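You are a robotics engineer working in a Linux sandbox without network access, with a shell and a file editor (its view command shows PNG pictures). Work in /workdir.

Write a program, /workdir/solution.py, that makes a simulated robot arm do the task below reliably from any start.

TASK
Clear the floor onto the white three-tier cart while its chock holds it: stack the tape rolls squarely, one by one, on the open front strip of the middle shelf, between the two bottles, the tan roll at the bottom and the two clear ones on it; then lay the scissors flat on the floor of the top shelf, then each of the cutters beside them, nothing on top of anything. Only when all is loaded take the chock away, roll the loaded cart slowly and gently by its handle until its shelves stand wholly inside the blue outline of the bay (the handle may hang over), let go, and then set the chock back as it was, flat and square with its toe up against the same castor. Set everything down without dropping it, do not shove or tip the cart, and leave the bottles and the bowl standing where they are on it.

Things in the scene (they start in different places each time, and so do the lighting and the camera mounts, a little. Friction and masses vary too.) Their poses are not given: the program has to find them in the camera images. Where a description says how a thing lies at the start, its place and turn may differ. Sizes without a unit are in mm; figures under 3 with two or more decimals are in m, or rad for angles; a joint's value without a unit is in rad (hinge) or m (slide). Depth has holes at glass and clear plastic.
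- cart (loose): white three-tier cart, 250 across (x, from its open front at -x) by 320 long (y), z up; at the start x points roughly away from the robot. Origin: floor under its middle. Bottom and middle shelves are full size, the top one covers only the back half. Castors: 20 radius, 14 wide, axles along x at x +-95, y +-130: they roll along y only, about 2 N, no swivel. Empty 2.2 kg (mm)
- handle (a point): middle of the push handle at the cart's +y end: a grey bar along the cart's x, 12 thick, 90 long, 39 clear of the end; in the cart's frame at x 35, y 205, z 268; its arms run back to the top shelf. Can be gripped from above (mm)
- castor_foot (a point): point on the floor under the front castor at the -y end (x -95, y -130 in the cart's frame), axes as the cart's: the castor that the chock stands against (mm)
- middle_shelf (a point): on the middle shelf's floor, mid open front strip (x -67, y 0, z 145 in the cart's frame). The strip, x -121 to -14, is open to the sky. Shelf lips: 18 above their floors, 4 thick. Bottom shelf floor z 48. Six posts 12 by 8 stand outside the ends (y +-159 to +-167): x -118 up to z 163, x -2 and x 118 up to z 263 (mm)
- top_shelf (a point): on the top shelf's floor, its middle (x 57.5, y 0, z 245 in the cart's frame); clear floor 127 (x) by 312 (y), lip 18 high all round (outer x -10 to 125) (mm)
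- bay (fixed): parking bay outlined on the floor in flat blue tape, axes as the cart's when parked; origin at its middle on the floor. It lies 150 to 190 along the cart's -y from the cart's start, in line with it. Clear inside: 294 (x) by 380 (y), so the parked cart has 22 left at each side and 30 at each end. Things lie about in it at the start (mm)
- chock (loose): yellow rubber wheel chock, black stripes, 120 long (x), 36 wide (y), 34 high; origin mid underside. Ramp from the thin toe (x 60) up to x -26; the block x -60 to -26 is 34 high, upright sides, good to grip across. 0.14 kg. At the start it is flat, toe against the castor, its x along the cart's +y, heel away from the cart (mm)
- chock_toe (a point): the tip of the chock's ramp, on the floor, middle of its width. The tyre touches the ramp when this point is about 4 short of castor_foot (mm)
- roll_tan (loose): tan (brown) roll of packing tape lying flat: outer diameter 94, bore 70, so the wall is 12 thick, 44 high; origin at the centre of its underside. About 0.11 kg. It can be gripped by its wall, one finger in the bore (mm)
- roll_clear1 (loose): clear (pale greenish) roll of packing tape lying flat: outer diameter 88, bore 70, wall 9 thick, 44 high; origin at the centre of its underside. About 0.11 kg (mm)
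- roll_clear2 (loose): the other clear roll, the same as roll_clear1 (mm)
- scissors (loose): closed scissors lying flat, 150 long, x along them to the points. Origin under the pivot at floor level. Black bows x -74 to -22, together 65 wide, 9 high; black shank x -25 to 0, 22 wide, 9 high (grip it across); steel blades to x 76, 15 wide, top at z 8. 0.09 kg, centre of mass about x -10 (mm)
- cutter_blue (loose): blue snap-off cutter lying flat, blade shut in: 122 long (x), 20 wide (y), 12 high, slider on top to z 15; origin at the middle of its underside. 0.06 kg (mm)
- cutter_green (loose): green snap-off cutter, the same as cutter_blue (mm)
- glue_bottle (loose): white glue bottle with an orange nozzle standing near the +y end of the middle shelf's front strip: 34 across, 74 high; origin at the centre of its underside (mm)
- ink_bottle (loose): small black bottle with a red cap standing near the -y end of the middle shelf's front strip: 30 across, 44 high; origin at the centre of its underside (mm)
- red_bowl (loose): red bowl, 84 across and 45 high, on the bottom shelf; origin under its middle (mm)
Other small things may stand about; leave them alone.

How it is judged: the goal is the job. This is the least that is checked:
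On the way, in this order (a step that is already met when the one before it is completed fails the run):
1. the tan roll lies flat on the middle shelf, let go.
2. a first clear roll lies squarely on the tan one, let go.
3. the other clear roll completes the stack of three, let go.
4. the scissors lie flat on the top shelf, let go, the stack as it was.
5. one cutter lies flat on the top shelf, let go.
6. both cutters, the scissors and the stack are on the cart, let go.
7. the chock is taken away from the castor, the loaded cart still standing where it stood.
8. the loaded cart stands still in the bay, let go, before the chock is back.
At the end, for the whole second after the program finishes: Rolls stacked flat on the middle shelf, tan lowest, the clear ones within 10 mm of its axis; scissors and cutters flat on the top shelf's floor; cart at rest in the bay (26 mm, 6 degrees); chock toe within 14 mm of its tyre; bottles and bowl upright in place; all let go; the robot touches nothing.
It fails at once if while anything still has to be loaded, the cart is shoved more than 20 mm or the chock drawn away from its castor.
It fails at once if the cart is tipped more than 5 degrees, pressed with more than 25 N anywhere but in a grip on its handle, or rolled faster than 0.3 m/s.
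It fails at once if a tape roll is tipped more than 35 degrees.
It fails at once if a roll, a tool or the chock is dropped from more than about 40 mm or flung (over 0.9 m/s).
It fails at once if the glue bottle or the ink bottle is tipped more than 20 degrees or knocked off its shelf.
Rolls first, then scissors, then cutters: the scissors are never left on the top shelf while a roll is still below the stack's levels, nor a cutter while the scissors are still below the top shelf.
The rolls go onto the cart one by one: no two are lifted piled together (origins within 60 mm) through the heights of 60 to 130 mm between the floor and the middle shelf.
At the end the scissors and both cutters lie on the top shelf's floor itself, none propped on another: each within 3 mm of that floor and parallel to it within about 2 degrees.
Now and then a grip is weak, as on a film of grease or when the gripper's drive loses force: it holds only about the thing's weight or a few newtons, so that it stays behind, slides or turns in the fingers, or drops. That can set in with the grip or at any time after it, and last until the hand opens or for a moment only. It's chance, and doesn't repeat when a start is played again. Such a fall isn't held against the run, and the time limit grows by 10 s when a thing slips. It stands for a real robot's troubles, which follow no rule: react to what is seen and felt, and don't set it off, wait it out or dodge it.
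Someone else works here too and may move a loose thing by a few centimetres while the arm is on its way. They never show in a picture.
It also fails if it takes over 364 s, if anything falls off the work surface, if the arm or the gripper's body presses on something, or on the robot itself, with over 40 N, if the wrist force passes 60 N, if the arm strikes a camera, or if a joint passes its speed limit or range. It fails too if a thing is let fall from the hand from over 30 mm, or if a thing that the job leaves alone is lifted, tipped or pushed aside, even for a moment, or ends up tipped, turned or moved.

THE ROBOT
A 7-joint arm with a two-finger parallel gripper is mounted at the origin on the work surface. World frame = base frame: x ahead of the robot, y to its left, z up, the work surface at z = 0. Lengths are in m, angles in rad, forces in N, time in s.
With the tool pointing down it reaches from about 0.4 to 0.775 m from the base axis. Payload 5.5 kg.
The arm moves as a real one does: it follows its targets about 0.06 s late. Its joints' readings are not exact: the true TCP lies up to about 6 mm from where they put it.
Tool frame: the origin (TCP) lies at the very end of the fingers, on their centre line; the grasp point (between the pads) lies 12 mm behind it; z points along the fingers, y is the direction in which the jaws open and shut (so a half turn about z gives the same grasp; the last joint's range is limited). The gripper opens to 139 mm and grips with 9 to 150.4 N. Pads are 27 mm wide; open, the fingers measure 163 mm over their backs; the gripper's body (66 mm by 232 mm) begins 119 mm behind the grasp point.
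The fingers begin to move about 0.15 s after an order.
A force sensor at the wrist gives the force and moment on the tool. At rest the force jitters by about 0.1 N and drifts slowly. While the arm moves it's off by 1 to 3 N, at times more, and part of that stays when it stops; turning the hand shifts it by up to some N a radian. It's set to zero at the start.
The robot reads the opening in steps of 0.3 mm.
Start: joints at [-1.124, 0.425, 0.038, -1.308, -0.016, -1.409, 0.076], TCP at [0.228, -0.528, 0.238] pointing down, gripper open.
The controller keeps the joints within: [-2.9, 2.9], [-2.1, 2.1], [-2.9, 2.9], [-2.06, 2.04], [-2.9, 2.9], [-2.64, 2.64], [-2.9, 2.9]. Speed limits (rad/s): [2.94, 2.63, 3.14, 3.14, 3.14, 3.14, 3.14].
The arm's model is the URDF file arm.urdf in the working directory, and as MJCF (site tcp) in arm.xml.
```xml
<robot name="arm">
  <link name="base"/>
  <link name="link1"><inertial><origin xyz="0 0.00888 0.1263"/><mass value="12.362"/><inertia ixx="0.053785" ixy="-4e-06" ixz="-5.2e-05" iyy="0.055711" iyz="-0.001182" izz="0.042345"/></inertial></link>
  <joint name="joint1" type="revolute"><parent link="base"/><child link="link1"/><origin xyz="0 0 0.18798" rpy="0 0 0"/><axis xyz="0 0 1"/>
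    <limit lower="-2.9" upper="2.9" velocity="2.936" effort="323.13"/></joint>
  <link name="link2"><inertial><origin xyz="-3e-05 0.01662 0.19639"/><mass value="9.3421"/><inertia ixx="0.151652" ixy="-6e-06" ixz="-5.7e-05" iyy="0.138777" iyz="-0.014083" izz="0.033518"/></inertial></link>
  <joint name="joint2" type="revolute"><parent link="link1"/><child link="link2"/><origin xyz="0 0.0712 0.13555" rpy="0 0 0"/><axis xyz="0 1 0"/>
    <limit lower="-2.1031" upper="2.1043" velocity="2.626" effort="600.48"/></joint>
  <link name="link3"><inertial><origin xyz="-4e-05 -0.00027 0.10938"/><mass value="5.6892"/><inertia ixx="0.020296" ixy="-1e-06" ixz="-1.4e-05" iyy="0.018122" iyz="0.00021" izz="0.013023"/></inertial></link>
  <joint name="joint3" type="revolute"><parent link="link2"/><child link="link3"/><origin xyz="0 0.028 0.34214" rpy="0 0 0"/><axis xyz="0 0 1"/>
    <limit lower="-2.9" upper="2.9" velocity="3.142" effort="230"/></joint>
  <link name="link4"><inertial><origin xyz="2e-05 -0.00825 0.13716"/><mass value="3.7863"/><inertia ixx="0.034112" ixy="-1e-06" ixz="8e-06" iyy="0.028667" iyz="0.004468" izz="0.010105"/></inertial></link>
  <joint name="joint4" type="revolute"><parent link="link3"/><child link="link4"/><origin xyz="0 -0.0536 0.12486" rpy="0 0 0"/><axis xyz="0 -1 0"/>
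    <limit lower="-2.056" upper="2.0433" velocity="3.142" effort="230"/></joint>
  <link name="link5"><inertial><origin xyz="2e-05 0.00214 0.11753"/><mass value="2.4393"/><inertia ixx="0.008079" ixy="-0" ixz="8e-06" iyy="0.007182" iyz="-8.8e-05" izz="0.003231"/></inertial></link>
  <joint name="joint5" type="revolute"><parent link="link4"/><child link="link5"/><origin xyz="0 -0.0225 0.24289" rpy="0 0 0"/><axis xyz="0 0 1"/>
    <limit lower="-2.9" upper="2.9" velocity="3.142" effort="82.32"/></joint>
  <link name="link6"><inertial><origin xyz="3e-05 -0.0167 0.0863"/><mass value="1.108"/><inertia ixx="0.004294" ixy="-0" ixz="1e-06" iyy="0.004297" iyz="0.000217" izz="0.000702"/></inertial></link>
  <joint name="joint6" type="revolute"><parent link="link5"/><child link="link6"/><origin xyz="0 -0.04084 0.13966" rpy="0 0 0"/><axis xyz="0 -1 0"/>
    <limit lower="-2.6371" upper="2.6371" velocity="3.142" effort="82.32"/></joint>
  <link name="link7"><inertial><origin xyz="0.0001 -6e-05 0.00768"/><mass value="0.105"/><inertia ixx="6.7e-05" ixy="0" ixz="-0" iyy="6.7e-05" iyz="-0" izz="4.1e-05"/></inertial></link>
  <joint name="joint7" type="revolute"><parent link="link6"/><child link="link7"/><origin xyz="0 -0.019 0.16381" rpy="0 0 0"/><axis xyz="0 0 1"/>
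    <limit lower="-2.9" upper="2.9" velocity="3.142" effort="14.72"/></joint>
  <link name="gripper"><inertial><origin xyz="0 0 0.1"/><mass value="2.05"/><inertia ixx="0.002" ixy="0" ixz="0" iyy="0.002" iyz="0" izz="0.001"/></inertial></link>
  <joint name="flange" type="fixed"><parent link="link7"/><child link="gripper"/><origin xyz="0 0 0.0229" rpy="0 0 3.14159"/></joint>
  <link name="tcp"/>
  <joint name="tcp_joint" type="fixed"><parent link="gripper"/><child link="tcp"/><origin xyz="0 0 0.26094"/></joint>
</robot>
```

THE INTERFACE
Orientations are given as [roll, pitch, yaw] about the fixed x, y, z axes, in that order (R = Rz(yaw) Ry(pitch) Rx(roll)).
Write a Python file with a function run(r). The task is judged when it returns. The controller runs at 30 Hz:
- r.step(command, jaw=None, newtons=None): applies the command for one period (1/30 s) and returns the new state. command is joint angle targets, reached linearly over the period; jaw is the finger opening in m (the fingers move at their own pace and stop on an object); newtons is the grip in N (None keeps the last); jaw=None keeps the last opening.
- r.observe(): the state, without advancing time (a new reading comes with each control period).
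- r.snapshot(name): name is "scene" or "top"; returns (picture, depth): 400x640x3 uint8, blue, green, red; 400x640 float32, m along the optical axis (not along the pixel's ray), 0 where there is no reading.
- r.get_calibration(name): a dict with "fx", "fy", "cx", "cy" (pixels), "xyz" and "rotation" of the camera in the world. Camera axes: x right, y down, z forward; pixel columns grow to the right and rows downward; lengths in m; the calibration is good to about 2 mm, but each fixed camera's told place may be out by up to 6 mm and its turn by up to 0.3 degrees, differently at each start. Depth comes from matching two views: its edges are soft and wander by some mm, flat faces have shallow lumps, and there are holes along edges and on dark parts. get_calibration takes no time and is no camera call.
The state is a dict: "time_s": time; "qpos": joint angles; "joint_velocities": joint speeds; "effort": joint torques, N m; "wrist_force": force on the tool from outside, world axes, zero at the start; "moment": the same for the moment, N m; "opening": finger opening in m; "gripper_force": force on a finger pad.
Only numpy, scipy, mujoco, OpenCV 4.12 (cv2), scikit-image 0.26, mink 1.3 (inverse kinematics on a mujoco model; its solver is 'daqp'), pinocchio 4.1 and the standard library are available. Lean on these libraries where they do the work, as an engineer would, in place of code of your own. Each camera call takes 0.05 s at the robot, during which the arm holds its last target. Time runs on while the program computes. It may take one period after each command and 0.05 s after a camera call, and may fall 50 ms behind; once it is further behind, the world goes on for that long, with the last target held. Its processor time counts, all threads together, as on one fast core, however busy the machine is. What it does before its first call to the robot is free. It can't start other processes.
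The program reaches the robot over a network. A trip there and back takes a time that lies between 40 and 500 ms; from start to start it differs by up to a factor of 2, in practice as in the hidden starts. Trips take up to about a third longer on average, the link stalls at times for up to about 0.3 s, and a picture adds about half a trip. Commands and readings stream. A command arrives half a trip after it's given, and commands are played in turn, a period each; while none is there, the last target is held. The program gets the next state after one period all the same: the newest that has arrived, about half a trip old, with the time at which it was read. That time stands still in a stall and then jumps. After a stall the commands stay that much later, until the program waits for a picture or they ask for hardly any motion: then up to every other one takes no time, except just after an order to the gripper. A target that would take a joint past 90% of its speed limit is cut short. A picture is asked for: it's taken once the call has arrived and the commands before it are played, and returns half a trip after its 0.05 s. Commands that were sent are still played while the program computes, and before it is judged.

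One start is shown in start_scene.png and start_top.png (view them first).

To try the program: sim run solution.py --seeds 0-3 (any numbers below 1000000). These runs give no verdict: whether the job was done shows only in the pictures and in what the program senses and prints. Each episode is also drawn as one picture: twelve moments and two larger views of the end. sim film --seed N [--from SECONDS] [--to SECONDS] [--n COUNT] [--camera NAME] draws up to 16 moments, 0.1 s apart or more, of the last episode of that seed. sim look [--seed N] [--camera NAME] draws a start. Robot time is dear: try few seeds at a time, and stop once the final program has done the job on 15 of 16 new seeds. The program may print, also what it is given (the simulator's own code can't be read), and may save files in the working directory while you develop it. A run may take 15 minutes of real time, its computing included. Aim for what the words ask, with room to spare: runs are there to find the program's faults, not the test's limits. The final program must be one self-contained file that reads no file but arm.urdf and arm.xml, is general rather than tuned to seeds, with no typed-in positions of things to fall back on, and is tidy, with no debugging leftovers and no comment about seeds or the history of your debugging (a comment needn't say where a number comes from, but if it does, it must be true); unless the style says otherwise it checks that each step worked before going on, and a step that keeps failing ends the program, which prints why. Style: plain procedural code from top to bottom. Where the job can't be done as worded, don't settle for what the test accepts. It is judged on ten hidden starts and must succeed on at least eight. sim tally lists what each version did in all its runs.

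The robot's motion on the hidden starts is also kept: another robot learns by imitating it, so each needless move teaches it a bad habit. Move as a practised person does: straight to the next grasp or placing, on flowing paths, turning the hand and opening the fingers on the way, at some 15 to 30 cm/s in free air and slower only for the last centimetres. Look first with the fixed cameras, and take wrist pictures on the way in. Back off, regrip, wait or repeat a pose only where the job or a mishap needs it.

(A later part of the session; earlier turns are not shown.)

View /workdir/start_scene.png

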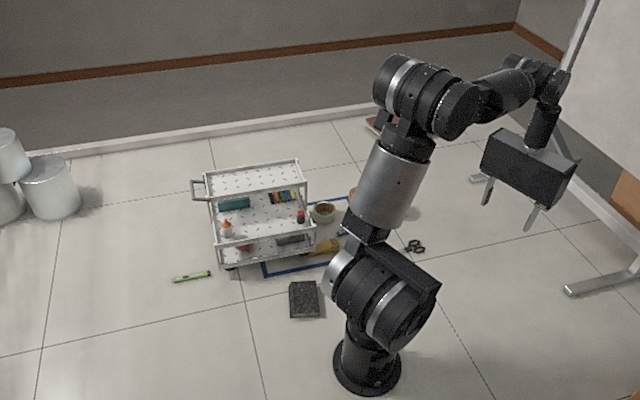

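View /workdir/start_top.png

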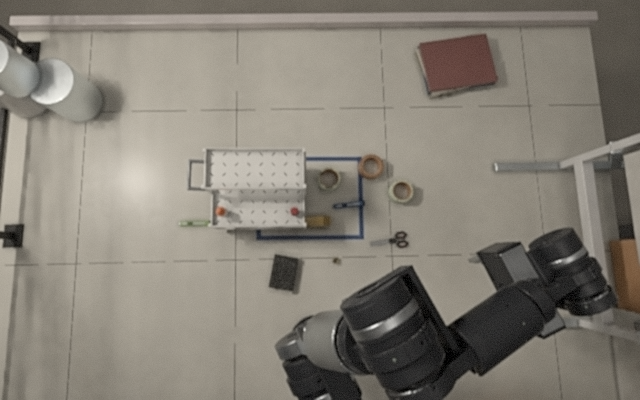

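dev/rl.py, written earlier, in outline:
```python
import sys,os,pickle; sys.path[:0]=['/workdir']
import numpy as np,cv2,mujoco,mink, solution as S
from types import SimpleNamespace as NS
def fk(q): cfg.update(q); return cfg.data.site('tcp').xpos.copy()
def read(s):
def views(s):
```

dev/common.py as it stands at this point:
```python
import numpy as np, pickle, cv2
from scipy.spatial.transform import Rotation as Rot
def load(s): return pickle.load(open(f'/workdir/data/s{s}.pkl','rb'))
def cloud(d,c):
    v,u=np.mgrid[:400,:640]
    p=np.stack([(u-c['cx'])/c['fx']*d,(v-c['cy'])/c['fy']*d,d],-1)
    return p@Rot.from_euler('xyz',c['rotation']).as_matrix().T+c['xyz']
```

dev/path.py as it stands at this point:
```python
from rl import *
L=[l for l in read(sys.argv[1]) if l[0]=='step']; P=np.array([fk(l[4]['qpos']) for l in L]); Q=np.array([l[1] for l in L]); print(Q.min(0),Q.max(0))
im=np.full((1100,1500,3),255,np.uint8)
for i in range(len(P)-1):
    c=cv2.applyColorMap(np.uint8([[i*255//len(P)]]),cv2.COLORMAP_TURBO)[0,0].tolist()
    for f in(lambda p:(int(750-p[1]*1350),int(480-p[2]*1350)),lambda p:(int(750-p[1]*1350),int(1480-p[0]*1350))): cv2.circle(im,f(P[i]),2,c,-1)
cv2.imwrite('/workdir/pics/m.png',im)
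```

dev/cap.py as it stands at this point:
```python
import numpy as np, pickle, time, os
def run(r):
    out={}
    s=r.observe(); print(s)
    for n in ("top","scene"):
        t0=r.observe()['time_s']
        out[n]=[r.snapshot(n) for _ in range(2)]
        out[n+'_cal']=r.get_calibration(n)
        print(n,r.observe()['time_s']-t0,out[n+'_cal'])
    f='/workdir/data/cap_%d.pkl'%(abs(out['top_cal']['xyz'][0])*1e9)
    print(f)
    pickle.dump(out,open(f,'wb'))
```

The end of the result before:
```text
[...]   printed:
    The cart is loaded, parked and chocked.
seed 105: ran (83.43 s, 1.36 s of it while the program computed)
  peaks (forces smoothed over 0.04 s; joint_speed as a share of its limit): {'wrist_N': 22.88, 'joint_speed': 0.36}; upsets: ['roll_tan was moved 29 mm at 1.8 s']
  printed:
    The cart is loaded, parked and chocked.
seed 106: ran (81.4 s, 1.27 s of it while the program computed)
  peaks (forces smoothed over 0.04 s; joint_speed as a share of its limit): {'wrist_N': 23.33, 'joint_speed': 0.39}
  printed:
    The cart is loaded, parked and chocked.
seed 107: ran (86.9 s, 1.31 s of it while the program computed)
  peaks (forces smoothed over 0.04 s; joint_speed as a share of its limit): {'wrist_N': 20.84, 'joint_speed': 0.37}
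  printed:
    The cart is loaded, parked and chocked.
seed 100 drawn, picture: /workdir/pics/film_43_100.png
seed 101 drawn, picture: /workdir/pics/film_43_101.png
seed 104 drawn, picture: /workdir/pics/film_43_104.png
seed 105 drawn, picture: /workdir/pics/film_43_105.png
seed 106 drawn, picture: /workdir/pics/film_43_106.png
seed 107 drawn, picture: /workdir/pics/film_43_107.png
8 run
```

```bash
cd /workdir; sed -i 's/for _ in range(2)/for _ in range(1)/' dev/cap.py; for r in 102-103 200-259; do sim run dev/cap.py --seeds $r > dev/cap.log; i=${r%-*}; for f in $(grep -o '/workdir/data/cap_[0-9]*.pkl' dev/cap.log); do mv $f data/s$i.pkl; i=$((i+1)); done; done; cd dev; cat > v13.py <<'E'
from rl import *
from common import load
os.chdir('/workdir')
class R:
    def __init__(s,D): s.D=D
    def observe(s): return dict(qpos=np.array([-1.1244,.4254,.0377,-1.309,-.0155,-1.4088,.0764]),time_s=0)
    def snapshot(s,n): return s.D[n][0]
    def get_calibration(s,n): return s.D[n+'_cal']
def lc(j,T,c):
    o=[]
    for t in T+[c]:
        try: g=S.plan_grasp(j,t); m='r%d'%min(99,S.clearance(j,t,g,np.zeros((0,2)))*1e3)
        except RuntimeError: m='FAIL'; bad.append(s)
        x,y=S.to_local(j.cart,t.pose)*1e3; o.append('%s(%d,%d%s)%.2f %s'%(t.name[0],x,y,'' if 'roll' in t.name else ',%d'%np.degrees(t.pose[2]-j.cart[2]),t.score,m))
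    print(s,(j.cart*1e3).astype(int),*o); raise KeyError
S.load_cart=lc; bad=[]
for s in [102,103]+list(range(200,260)):
    try: S.run(R(load(s))); print(s); bad.append(s)
    except KeyError: pass
bad=sorted(set(bad+[int(a) for a in sys.argv[1:]])); o=[cv2.putText(cv2.resize(load(s)['top'][0][0][120:280,150:470],None,fx=3,fy=3,interpolation=2),str(s),(5,25),0,1,(0,0,255),2) for s in bad][:8]
if o: o+=[o[0]*0]*(len(o)%2); cv2.imwrite('pics/m.png',np.vstack([np.hstack(o[i:i+2]) for i in range(0,len(o),2)]))
E
python v13.py
```

View /workdir/pics/m.png

```text
102 [594 101 -26] t(5,-177)0.22 FAIL c(-84,-503)0.77 r99 c(52,-377)0.73 r99 s(-173,-368,89)0.60 r99 b(-39,-314,76)0.32 r87 g(-109,278,89)0.42 r33 c(-97,-202,90)0.30 r45
Stopped: no blue cutter to be seen lying flat.
103
200 [558 155 -47] t(107,-419)0.53 r99 c(-32,-563)0.79 r99 c(102,-288)0.71 r88 s(-137,-434,106)0.65 r99 g(-9,-367,85)0.60 r99 b(-170,247,109)0.41 r43 c(-97,-201,90)0.38 r44
201 [537 132  15] t(51,-383)0.51 r99 c(-79,-560)0.78 r99 c(41,-250)0.79 r50 s(-134,-397,75)0.67 r99 b(-54,-315,83)0.35 r99 g(-77,251,74)0.43 r20 c(-94,-200,90)0.41 r43
202 [511 116  31] t(-18,-513)0.42 r99 c(127,-379)0.66 r99 c(121,-241)0.64 r41 s(-141,-364,81)0.59 r99 g(-2,-279,81)0.59 r61 b(-17,299,78)0.41 r32 c(-95,-201,90)0.43 r44
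203 [550 126 -38] t(-14,-533)0.38 r99 c(125,-336)0.70 r99 c(62,-222)0.75 r22 s(-178,-398,107)0.67 r99 g(31,-365,105)0.63 r99 b(-93,263,92)0.35 r22 c(-96,-199,90)0.43 r42
204 [537 149 -42] t(35,-532)0.45 r99 c(71,-385)0.76 r99 c(155,-250)0.69 r50 s(-120,-419,67)0.65 r99 g(-14,-270,107)0.59 r37 b(-113,247,89)0.25 r16 c(-93,-200,90)0.43 r43
205 [527 190 -50] t(139,-323)0.52 r90 c(25,-633)0.66 r99 c(131,-466)0.70 r99 s(-85,-449,134)0.61 r99 g(30,-351,84)0.58 r99 b(-95,244,101)0.24 r19 c(-94,-201,90)0.38 r44
206 [534 154 -27] t(97,-249)0.41 r21 c(-6,-555)0.73 r99 c(73,-401)0.84 r99 s(-109,-440,69)0.56 r99 g(-15,-371,88)0.47 r99 b(-95,338,103)0.25 r93 c(-89,-199,90)0.28 r42
207 [578 168  18] t(39,-373)0.55 r99 c(-132,-550)0.64 r99 c(64,-237)0.79 r37 s(-201,-412,103)0.64 r99 g(-122,-394,94)0.60 r99 b(-84,303,100)0.45 r63 c(-95,-202,90)0.44 r45
208 [535 144   6] t(129,-246)0.59 r30 c(37,-556)0.75 r99 c(41,-402)0.72 r99 s(-182,-415,72)0.63 r99 b(-23,-273,93)0.43 r67 g(-116,236,67)0.42 r5 c(-90,-197,90)0.44 r40
209 [549 152 -77] t(99,-409)0.50 r99 c(37,-549)0.78 r99 c(111,-261)0.81 r61 s(-116,-450,94)0.57 r99 b(0,-366,74)0.30 r99 g(-133,313,96)0.52 r75 c(-96,-200,90)0.38 r43
210 [581 147  22] t(-116,-586)0.39 r99 c(35,-404)0.84 r99 c(99,-247)0.80 r47 s(-112,-412,123)0.67 r99 g(-46,-290,80)0.60 r71 b(-165,274,93)0.34 r38 c(-95,-202,90)0.40 r45
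211 [515 184  23] t(75,-320)0.61 r87 c(14,-541)0.81 r99 c(101,-440)0.72 r99 s(-162,-425,62)0.67 r99 b(-17,-359,103)0.35 r99 g(-48,273,90)0.48 r29 c(-95,-200,90)0.43 r43
212 [517 146  45] t(91,-399)0.46 r99 c(31,-534)0.65 r99 c(68,-264)0.65 r64 s(-158,-404,62)0.55 r99 b(-32,-375,75)0.22 r99 g(-37,291,67)0.41 r18 c(-94,-200,90)0.27 r43
213 [550 207 -12] t(115,-292)0.50 r59 c(-1,-612)0.64 r99 c(77,-492)0.66 r99 s(-181,-426,55)0.57 r99 b(18,-357,82)0.26 r99 g(-151,253,105)0.41 r37 c(-96,-202,90)0.27 r45
214 [553 198  63] t(-76,-563)0.46 r99 c(97,-414)0.61 r99 c(57,-260)0.55 r60 s(-130,-407,73)0.53 r99 g(-11,-406,66)0.52 r99 b(-129,249,89)0.22 r20 c(-95,-200,90)0.30 r43
215 [576 147  53] t(-49,-533)0.40 r99 c(1,-386)0.68 r99 c(57,-276)0.66 r76 s(-206,-409,92)0.72 r99 b(-106,-359,83)0.37 r99 g(-99,306,83)0.47 r49 c(-95,-198,90)0.40 r41
216 [569 144  20] t(-8,-569)0.36 r99 c(19,-422)0.70 r99 c(67,-257)0.72 r57 s(-161,-380,65)0.63 r99 b(-71,-374,85)0.36 r99 g(-161,257,103)0.58 r42 c(-97,-202,90)0.43 r45
217 [514 171  27] t(91,-455)0.47 r99 c(0,-566)0.61 r99 c(79,-326)0.71 r99 s(-161,-395,111)0.62 r99 g(-47,-320,76)0.64 r95 b(-85,274,83)0.32 r17 c(-93,-201,90)0.34 r44
218 [550 170  25] t(18,-521)0.40 r99 c(105,-409)0.84 r99 c(84,-289)0.61 r89 s(-161,-408,70)0.66 r99 b(-45,-342,83)0.39 r99 g(-38,286,78)0.52 r20 c(-97,-202,90)0.44 r45
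Stopped: no chock to be seen lying flat.
219
220 [530 141  75] t(98,-412)0.46 r99 c(-68,-557)0.68 r99 c(97,-289)0.73 r89 s(-146,-390,67)0.51 r99 b(-2,-286,83)0.26 r74 g(-39,285,85)0.44 r33 c(-95,-199,90)0.26 r42
221 [552 190  26] t(-3,-622)0.47 r99 c(88,-417)0.74 r99 c(97,-243)0.79 r43 s(-166,-462,85)0.49 r99 b(-95,-428,90)0.33 r99 g(-38,269,80)0.43 r15 c(-98,-200,90)0.33 r43
222 [562 159  61] t(37,-392)0.46 r99 c(-122,-543)0.72 r99 c(54,-258)0.59 r58 s(-154,-398,63)0.51 r99 g(-79,-360,74)0.51 r99 b(-58,285,78)0.25 r18 c(-95,-201,90)0.27 r44
223 [545 182 -29] t(-59,-536)0.48 r99 c(111,-473)0.78 r99 c(42,-256)0.76 r56 s(-164,-438,74)0.67 r99 b(-21,-365,106)0.40 r99 g(-37,254,69)0.32 r15 c(-96,-202,90)0.37 r45
224 [555 164 -57] t(50,-544)0.45 r99 c(106,-377)0.73 r99 c(14,-249)0.64 r15 s(-137,-395,119)0.45 r99 b(9,-391,74)0.22 r99 g(-71,293,76)0.40 r23 c(-94,-199,90)0.28 r42
225 [534 111 -43] t(-10,-492)0.49 r99 c(91,-358)0.75 r99 c(112,-240)0.79 r40 s(-143,-390,101)0.65 r99 b(-14,-330,97)0.36 r99 g(-105,280,89)0.54 r34 c(-95,-200,90)0.42 r43
226 [529 215  59] t(82,-426)0.47 r99 c(-22,-597)0.73 r99 c(26,-300)0.64 r99 s(-198,-427,54)0.54 r99 g(-77,-400,73)0.48 r99 b(-21,232,79)0.14 r15 c(-99,-198,90)0.31 r41
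227 [562 174 -22] t(59,-338)0.49 r99 c(-64,-588)0.73 r99 c(1,-490)0.66 r99 s(-169,-456,116)0.54 r99 g(-78,-355,89)0.46 r99 b(-77,304,106)0.32 r61 c(-90,-203,90)0.36 r46
228 [546 140 -35] t(-1,-554)0.45 r99 c(96,-414)0.74 r99 c(29,-219)0.57 r19 s(-170,-478,107)0.65 r99 b(-60,-350,90)0.31 r99 g(-60,314,105)0.52 r66 c(-91,-204,90)0.38 r47
229 [554 186 -30] t(122,-276)0.50 r45 c(12,-565)0.75 r99 c(60,-454)0.77 r99 s(-97,-390,55)0.52 r99 g(13,-326,73)0.47 r94 b(-83,260,105)0.28 r30 c(-94,-200,90)0.34 r43
230 [557 170  82] t(-58,-532)0.44 r99 c(-11,-383)0.80 r99 c(45,-253)0.68 r53 s(-204,-418,113)0.61 r99 b(-116,-362,80)0.36 r99 g(-95,285,68)0.56 r15 c(-96,-199,90)0.47 r42
231 [540 116 -15] t(6,-535)0.45 r99 c(115,-385)0.70 r99 c(21,-208)0.38 r8 s(-164,-403,107)0.54 r99 g(-35,-341,75)0.53 r99 b(-74,381,94)0.29 r99 c(-94,-204,90)0.35 r47
232 [544 183 -43] t(68,-494)0.51 r99 c(40,-622)0.69 r99 c(129,-320)0.63 r99 s(-155,-477,80)0.67 r99 b(-17,-305,102)0.50 r81 g(-64,239,87)0.31 r20 c(-94,-199,90)0.35 r42
233 [538 185  -9] t(20,-274)0.48 r41 c(-36,-618)0.64 r99 c(85,-377)0.81 r99 s(-167,-476,93)0.70 r99 g(-73,-366,68)0.59 r99 b(-20,292,85)0.31 r39 c(-92,-202,90)0.35 r45
234 [570 153 -34] t(24,-317)0.54 r84 c(-34,-579)0.76 r99 c(41,-444)0.78 r99 s(-156,-371,86)0.67 r99 g(-60,-370,91)0.57 r99 b(-154,322,108)0.30 r96 c(-95,-201,90)0.39 r44
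235 [538 181 -59] t(54,-256)0.47 r23 c(-18,-596)0.70 r99 c(106,-426)0.68 r99 s(-71,-455,103)0.61 r99 g(14,-395,76)0.58 r99 b(-123,277,110)0.35 r55 c(-92,-204,90)0.36 r47
236 [575 106  37] t(85,-254)0.53 r21 c(-116,-514)0.78 r99 c(72,-380)0.70 r99 s(-237,-329,86)0.64 r99 b(-20,-236,102)0.47 r16 g(-105,317,99)0.56 r76 c(-96,-198,90)0.45 r41
237 [519 134  48] t(-33,-507)0.44 r99 c(89,-393)0.68 r99 c(72,-227)0.87 r27 s(-128,-364,94)0.54 r99 b(-5,-360,88)0.43 r99 g(6,333,70)0.56 r52 c(-93,-200,90)0.45 r43
238 [534 146  15] t(-27,-551)0.43 r99 c(81,-404)0.70 r99 c(18,-237)0.81 r37 s(-147,-384,75)0.64 r99 b(-50,-382,75)0.37 r99 g(-71,323,100)0.52 r76 c(-97,-198,90)0.40 r41
239 [548  80 -15] t(-66,-444)0.43 r99 c(81,-399)0.62 r99 c(122,-263)0.63 r63 s(-182,-389,64)0.66 r99 b(29,-242,89)0.41 r40 g(-83,348,96)0.54 r99 c(-96,-202,90)0.41 r45
240 [556 177 -10] t(78,-287)0.56 r54 c(-5,-550)0.75 r99 c(110,-441)0.64 r99 s(-206,-452,95)0.66 r99 b(6,-410,94)0.37 r99 g(-61,299,85)0.53 r46 c(-95,-201,90)0.42 r44
241 [520 193  -9] t(123,-451)0.42 r99 c(33,-533)0.70 r99 c(118,-319)0.86 r99 s(-116,-449,95)0.66 r99 g(-44,-340,90)0.59 r99 b(-75,283,88)0.41 r36 c(-94,-196,90)0.38 r39
242 [558 181 -56] t(126,-277)0.56 r49 c(-38,-579)0.80 r99 c(116,-441)0.85 r99 s(-177,-483,58)0.62 r99 g(-18,-376,96)0.59 r99 b(-144,301,109)0.25 r76 c(-94,-201,90)0.37 r44
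243 [521 162  68] t(-15,-602)0.41 r99 c(47,-400)0.81 r99 c(126,-237)0.63 r37 s(-112,-368,71)0.62 r99 g(-38,-311,86)0.64 r99 b(-89,272,72)0.34 r19 c(-97,-199,90)0.39 r42
244 [546 169  30] t(8,-256)0.49 r23 c(3,-576)0.78 r99 c(84,-384)0.85 r99 s(-164,-459,86)0.65 r99 b(-68,-358,83)0.35 r99 g(-129,299,103)0.45 r67 c(-92,-201,90)0.37 FAIL
245 [529 145 -56] t(84,-517)0.44 r99 c(150,-390)0.73 r99 c(111,-254)0.67 r54 s(-67,-445,113)0.45 r99 b(54,-372,78)0.21 r99 g(-40,325,98)0.39 r74 c(-97,-202,90)0.26 r45
246 [545 126  37] t(91,-279)0.51 r46 c(-43,-581)0.69 r99 c(59,-413)0.82 r99 s(-76,-411,87)0.66 r99 b(-26,-345,91)0.38 r99 g(-36,360,82)0.40 r99 c(-92,-201,90)0.38 r44
247 [584 128  11] t(54,-289)0.52 r56 c(-110,-499)0.69 r99 c(45,-429)0.71 r99 s(-173,-314,79)0.54 r99 g(-88,-351,70)0.65 r99 b(-159,373,91)0.42 r99 c(-93,-200,90)0.45 r43
248 [527 196  45] t(31,-370)0.51 r99 c(-78,-618)0.72 r99 c(19,-504)0.77 r99 s(-138,-491,80)0.53 r99 g(-64,-345,100)0.48 r99 b(-23,237,80)0.18 r18 c(-95,-197,90)0.35 r40
249 [555 128 -69] t(-32,-533)0.47 r99 c(70,-360)0.74 r99 c(110,-244)0.58 r44 s(-168,-406,115)0.59 r99 g(-53,-339,79)0.48 r99 b(-105,284,80)0.28 r22 c(-94,-204,90)0.31 r47
250 [574 168 -44] t(66,-382)0.51 r99 c(26,-570)0.75 r99 c(55,-228)0.53 r28 s(-194,-445,105)0.62 r99 g(-92,-369,74)0.52 r99 b(-129,243,90)0.22 r16 c(-96,-205,90)0.27 r48
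251 [577 133 -15] t(39,-210)0.38 r10 c(-28,-511)0.69 r99 c(51,-415)0.73 r99 s(-143,-400,99)0.64 r99 b(-37,-345,87)0.37 r99 g(-116,251,85)0.40 r18 c(-95,-202,90)0.44 r45
252 [585 131  10] t(69,-318)0.53 r85 c(-54,-553)0.54 r99 c(13,-202)0.49 r2 s(-119,-407,97)0.63 r99 b(-30,-340,76)0.39 r99 g(-93,313,94)0.54 r70 c(-96,-199,90)0.44 r42
253 [553 152  28] t(108,-242)0.43 r17 c(-70,-582)0.70 r99 c(86,-400)0.70 r99 s(-136,-396,79)0.54 r99 g(-19,-385,91)0.49 r99 b(-106,311,93)0.32 r69 c(-93,-203,90)0.36 r46
254 [563 175 -49] t(134,-264)0.50 r43 c(41,-569)0.66 r99 c(121,-453)0.73 r99 s(-129,-472,113)0.58 r99 g(-18,-365,104)0.49 r99 b(-157,277,79)0.26 r38 c(-92,-202,90)0.34 r45
255 [558 173  18] t(90,-339)0.54 r73 c(-23,-604)0.76 r99 c(30,-439)0.81 r99 s(-194,-453,53)0.67 r99 b(-88,-412,67)0.39 r99 g(-108,250,70)0.38 r12 c(-96,-198,90)0.43 r41
256 [533 149  -1] t(90,-316)0.58 r83 c(-59,-561)0.75 r99 c(104,-441)0.77 r99 s(-156,-404,118)0.63 r99 b(-18,-303,96)0.46 r89 g(-59,251,96)0.35 r17 c(-93,-201,90)0.39 r44
257 [503 177  71] t(98,-417)0.52 r99 c(-38,-560)0.73 r99 c(67,-291)0.51 r91 s(-146,-447,74)0.68 r99 g(-70,-372,95)0.58 r99 b(20,306,77)0.17 r41 c(-97,-200,90)0.37 r43
258 [529 178 -57] t(153,-419)0.46 r99 c(8,-613)0.73 r99 c(68,-311)0.80 r99 s(-80,-372,96)0.65 r99 b(-15,-316,85)0.33 r99 g(-98,247,78)0.33 r20 c(-95,-198,90)0.45 r41
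259 [540 168  29] t(110,-286)0.55 r53 c(-20,-563)0.77 r99 c(71,-479)0.73 r99 s(-127,-369,101)0.63 r99 g(29,-337,105)0.58 r99 b(-35,217,73)0.21 FAIL c(-95,-198,90)0.43 r41
```

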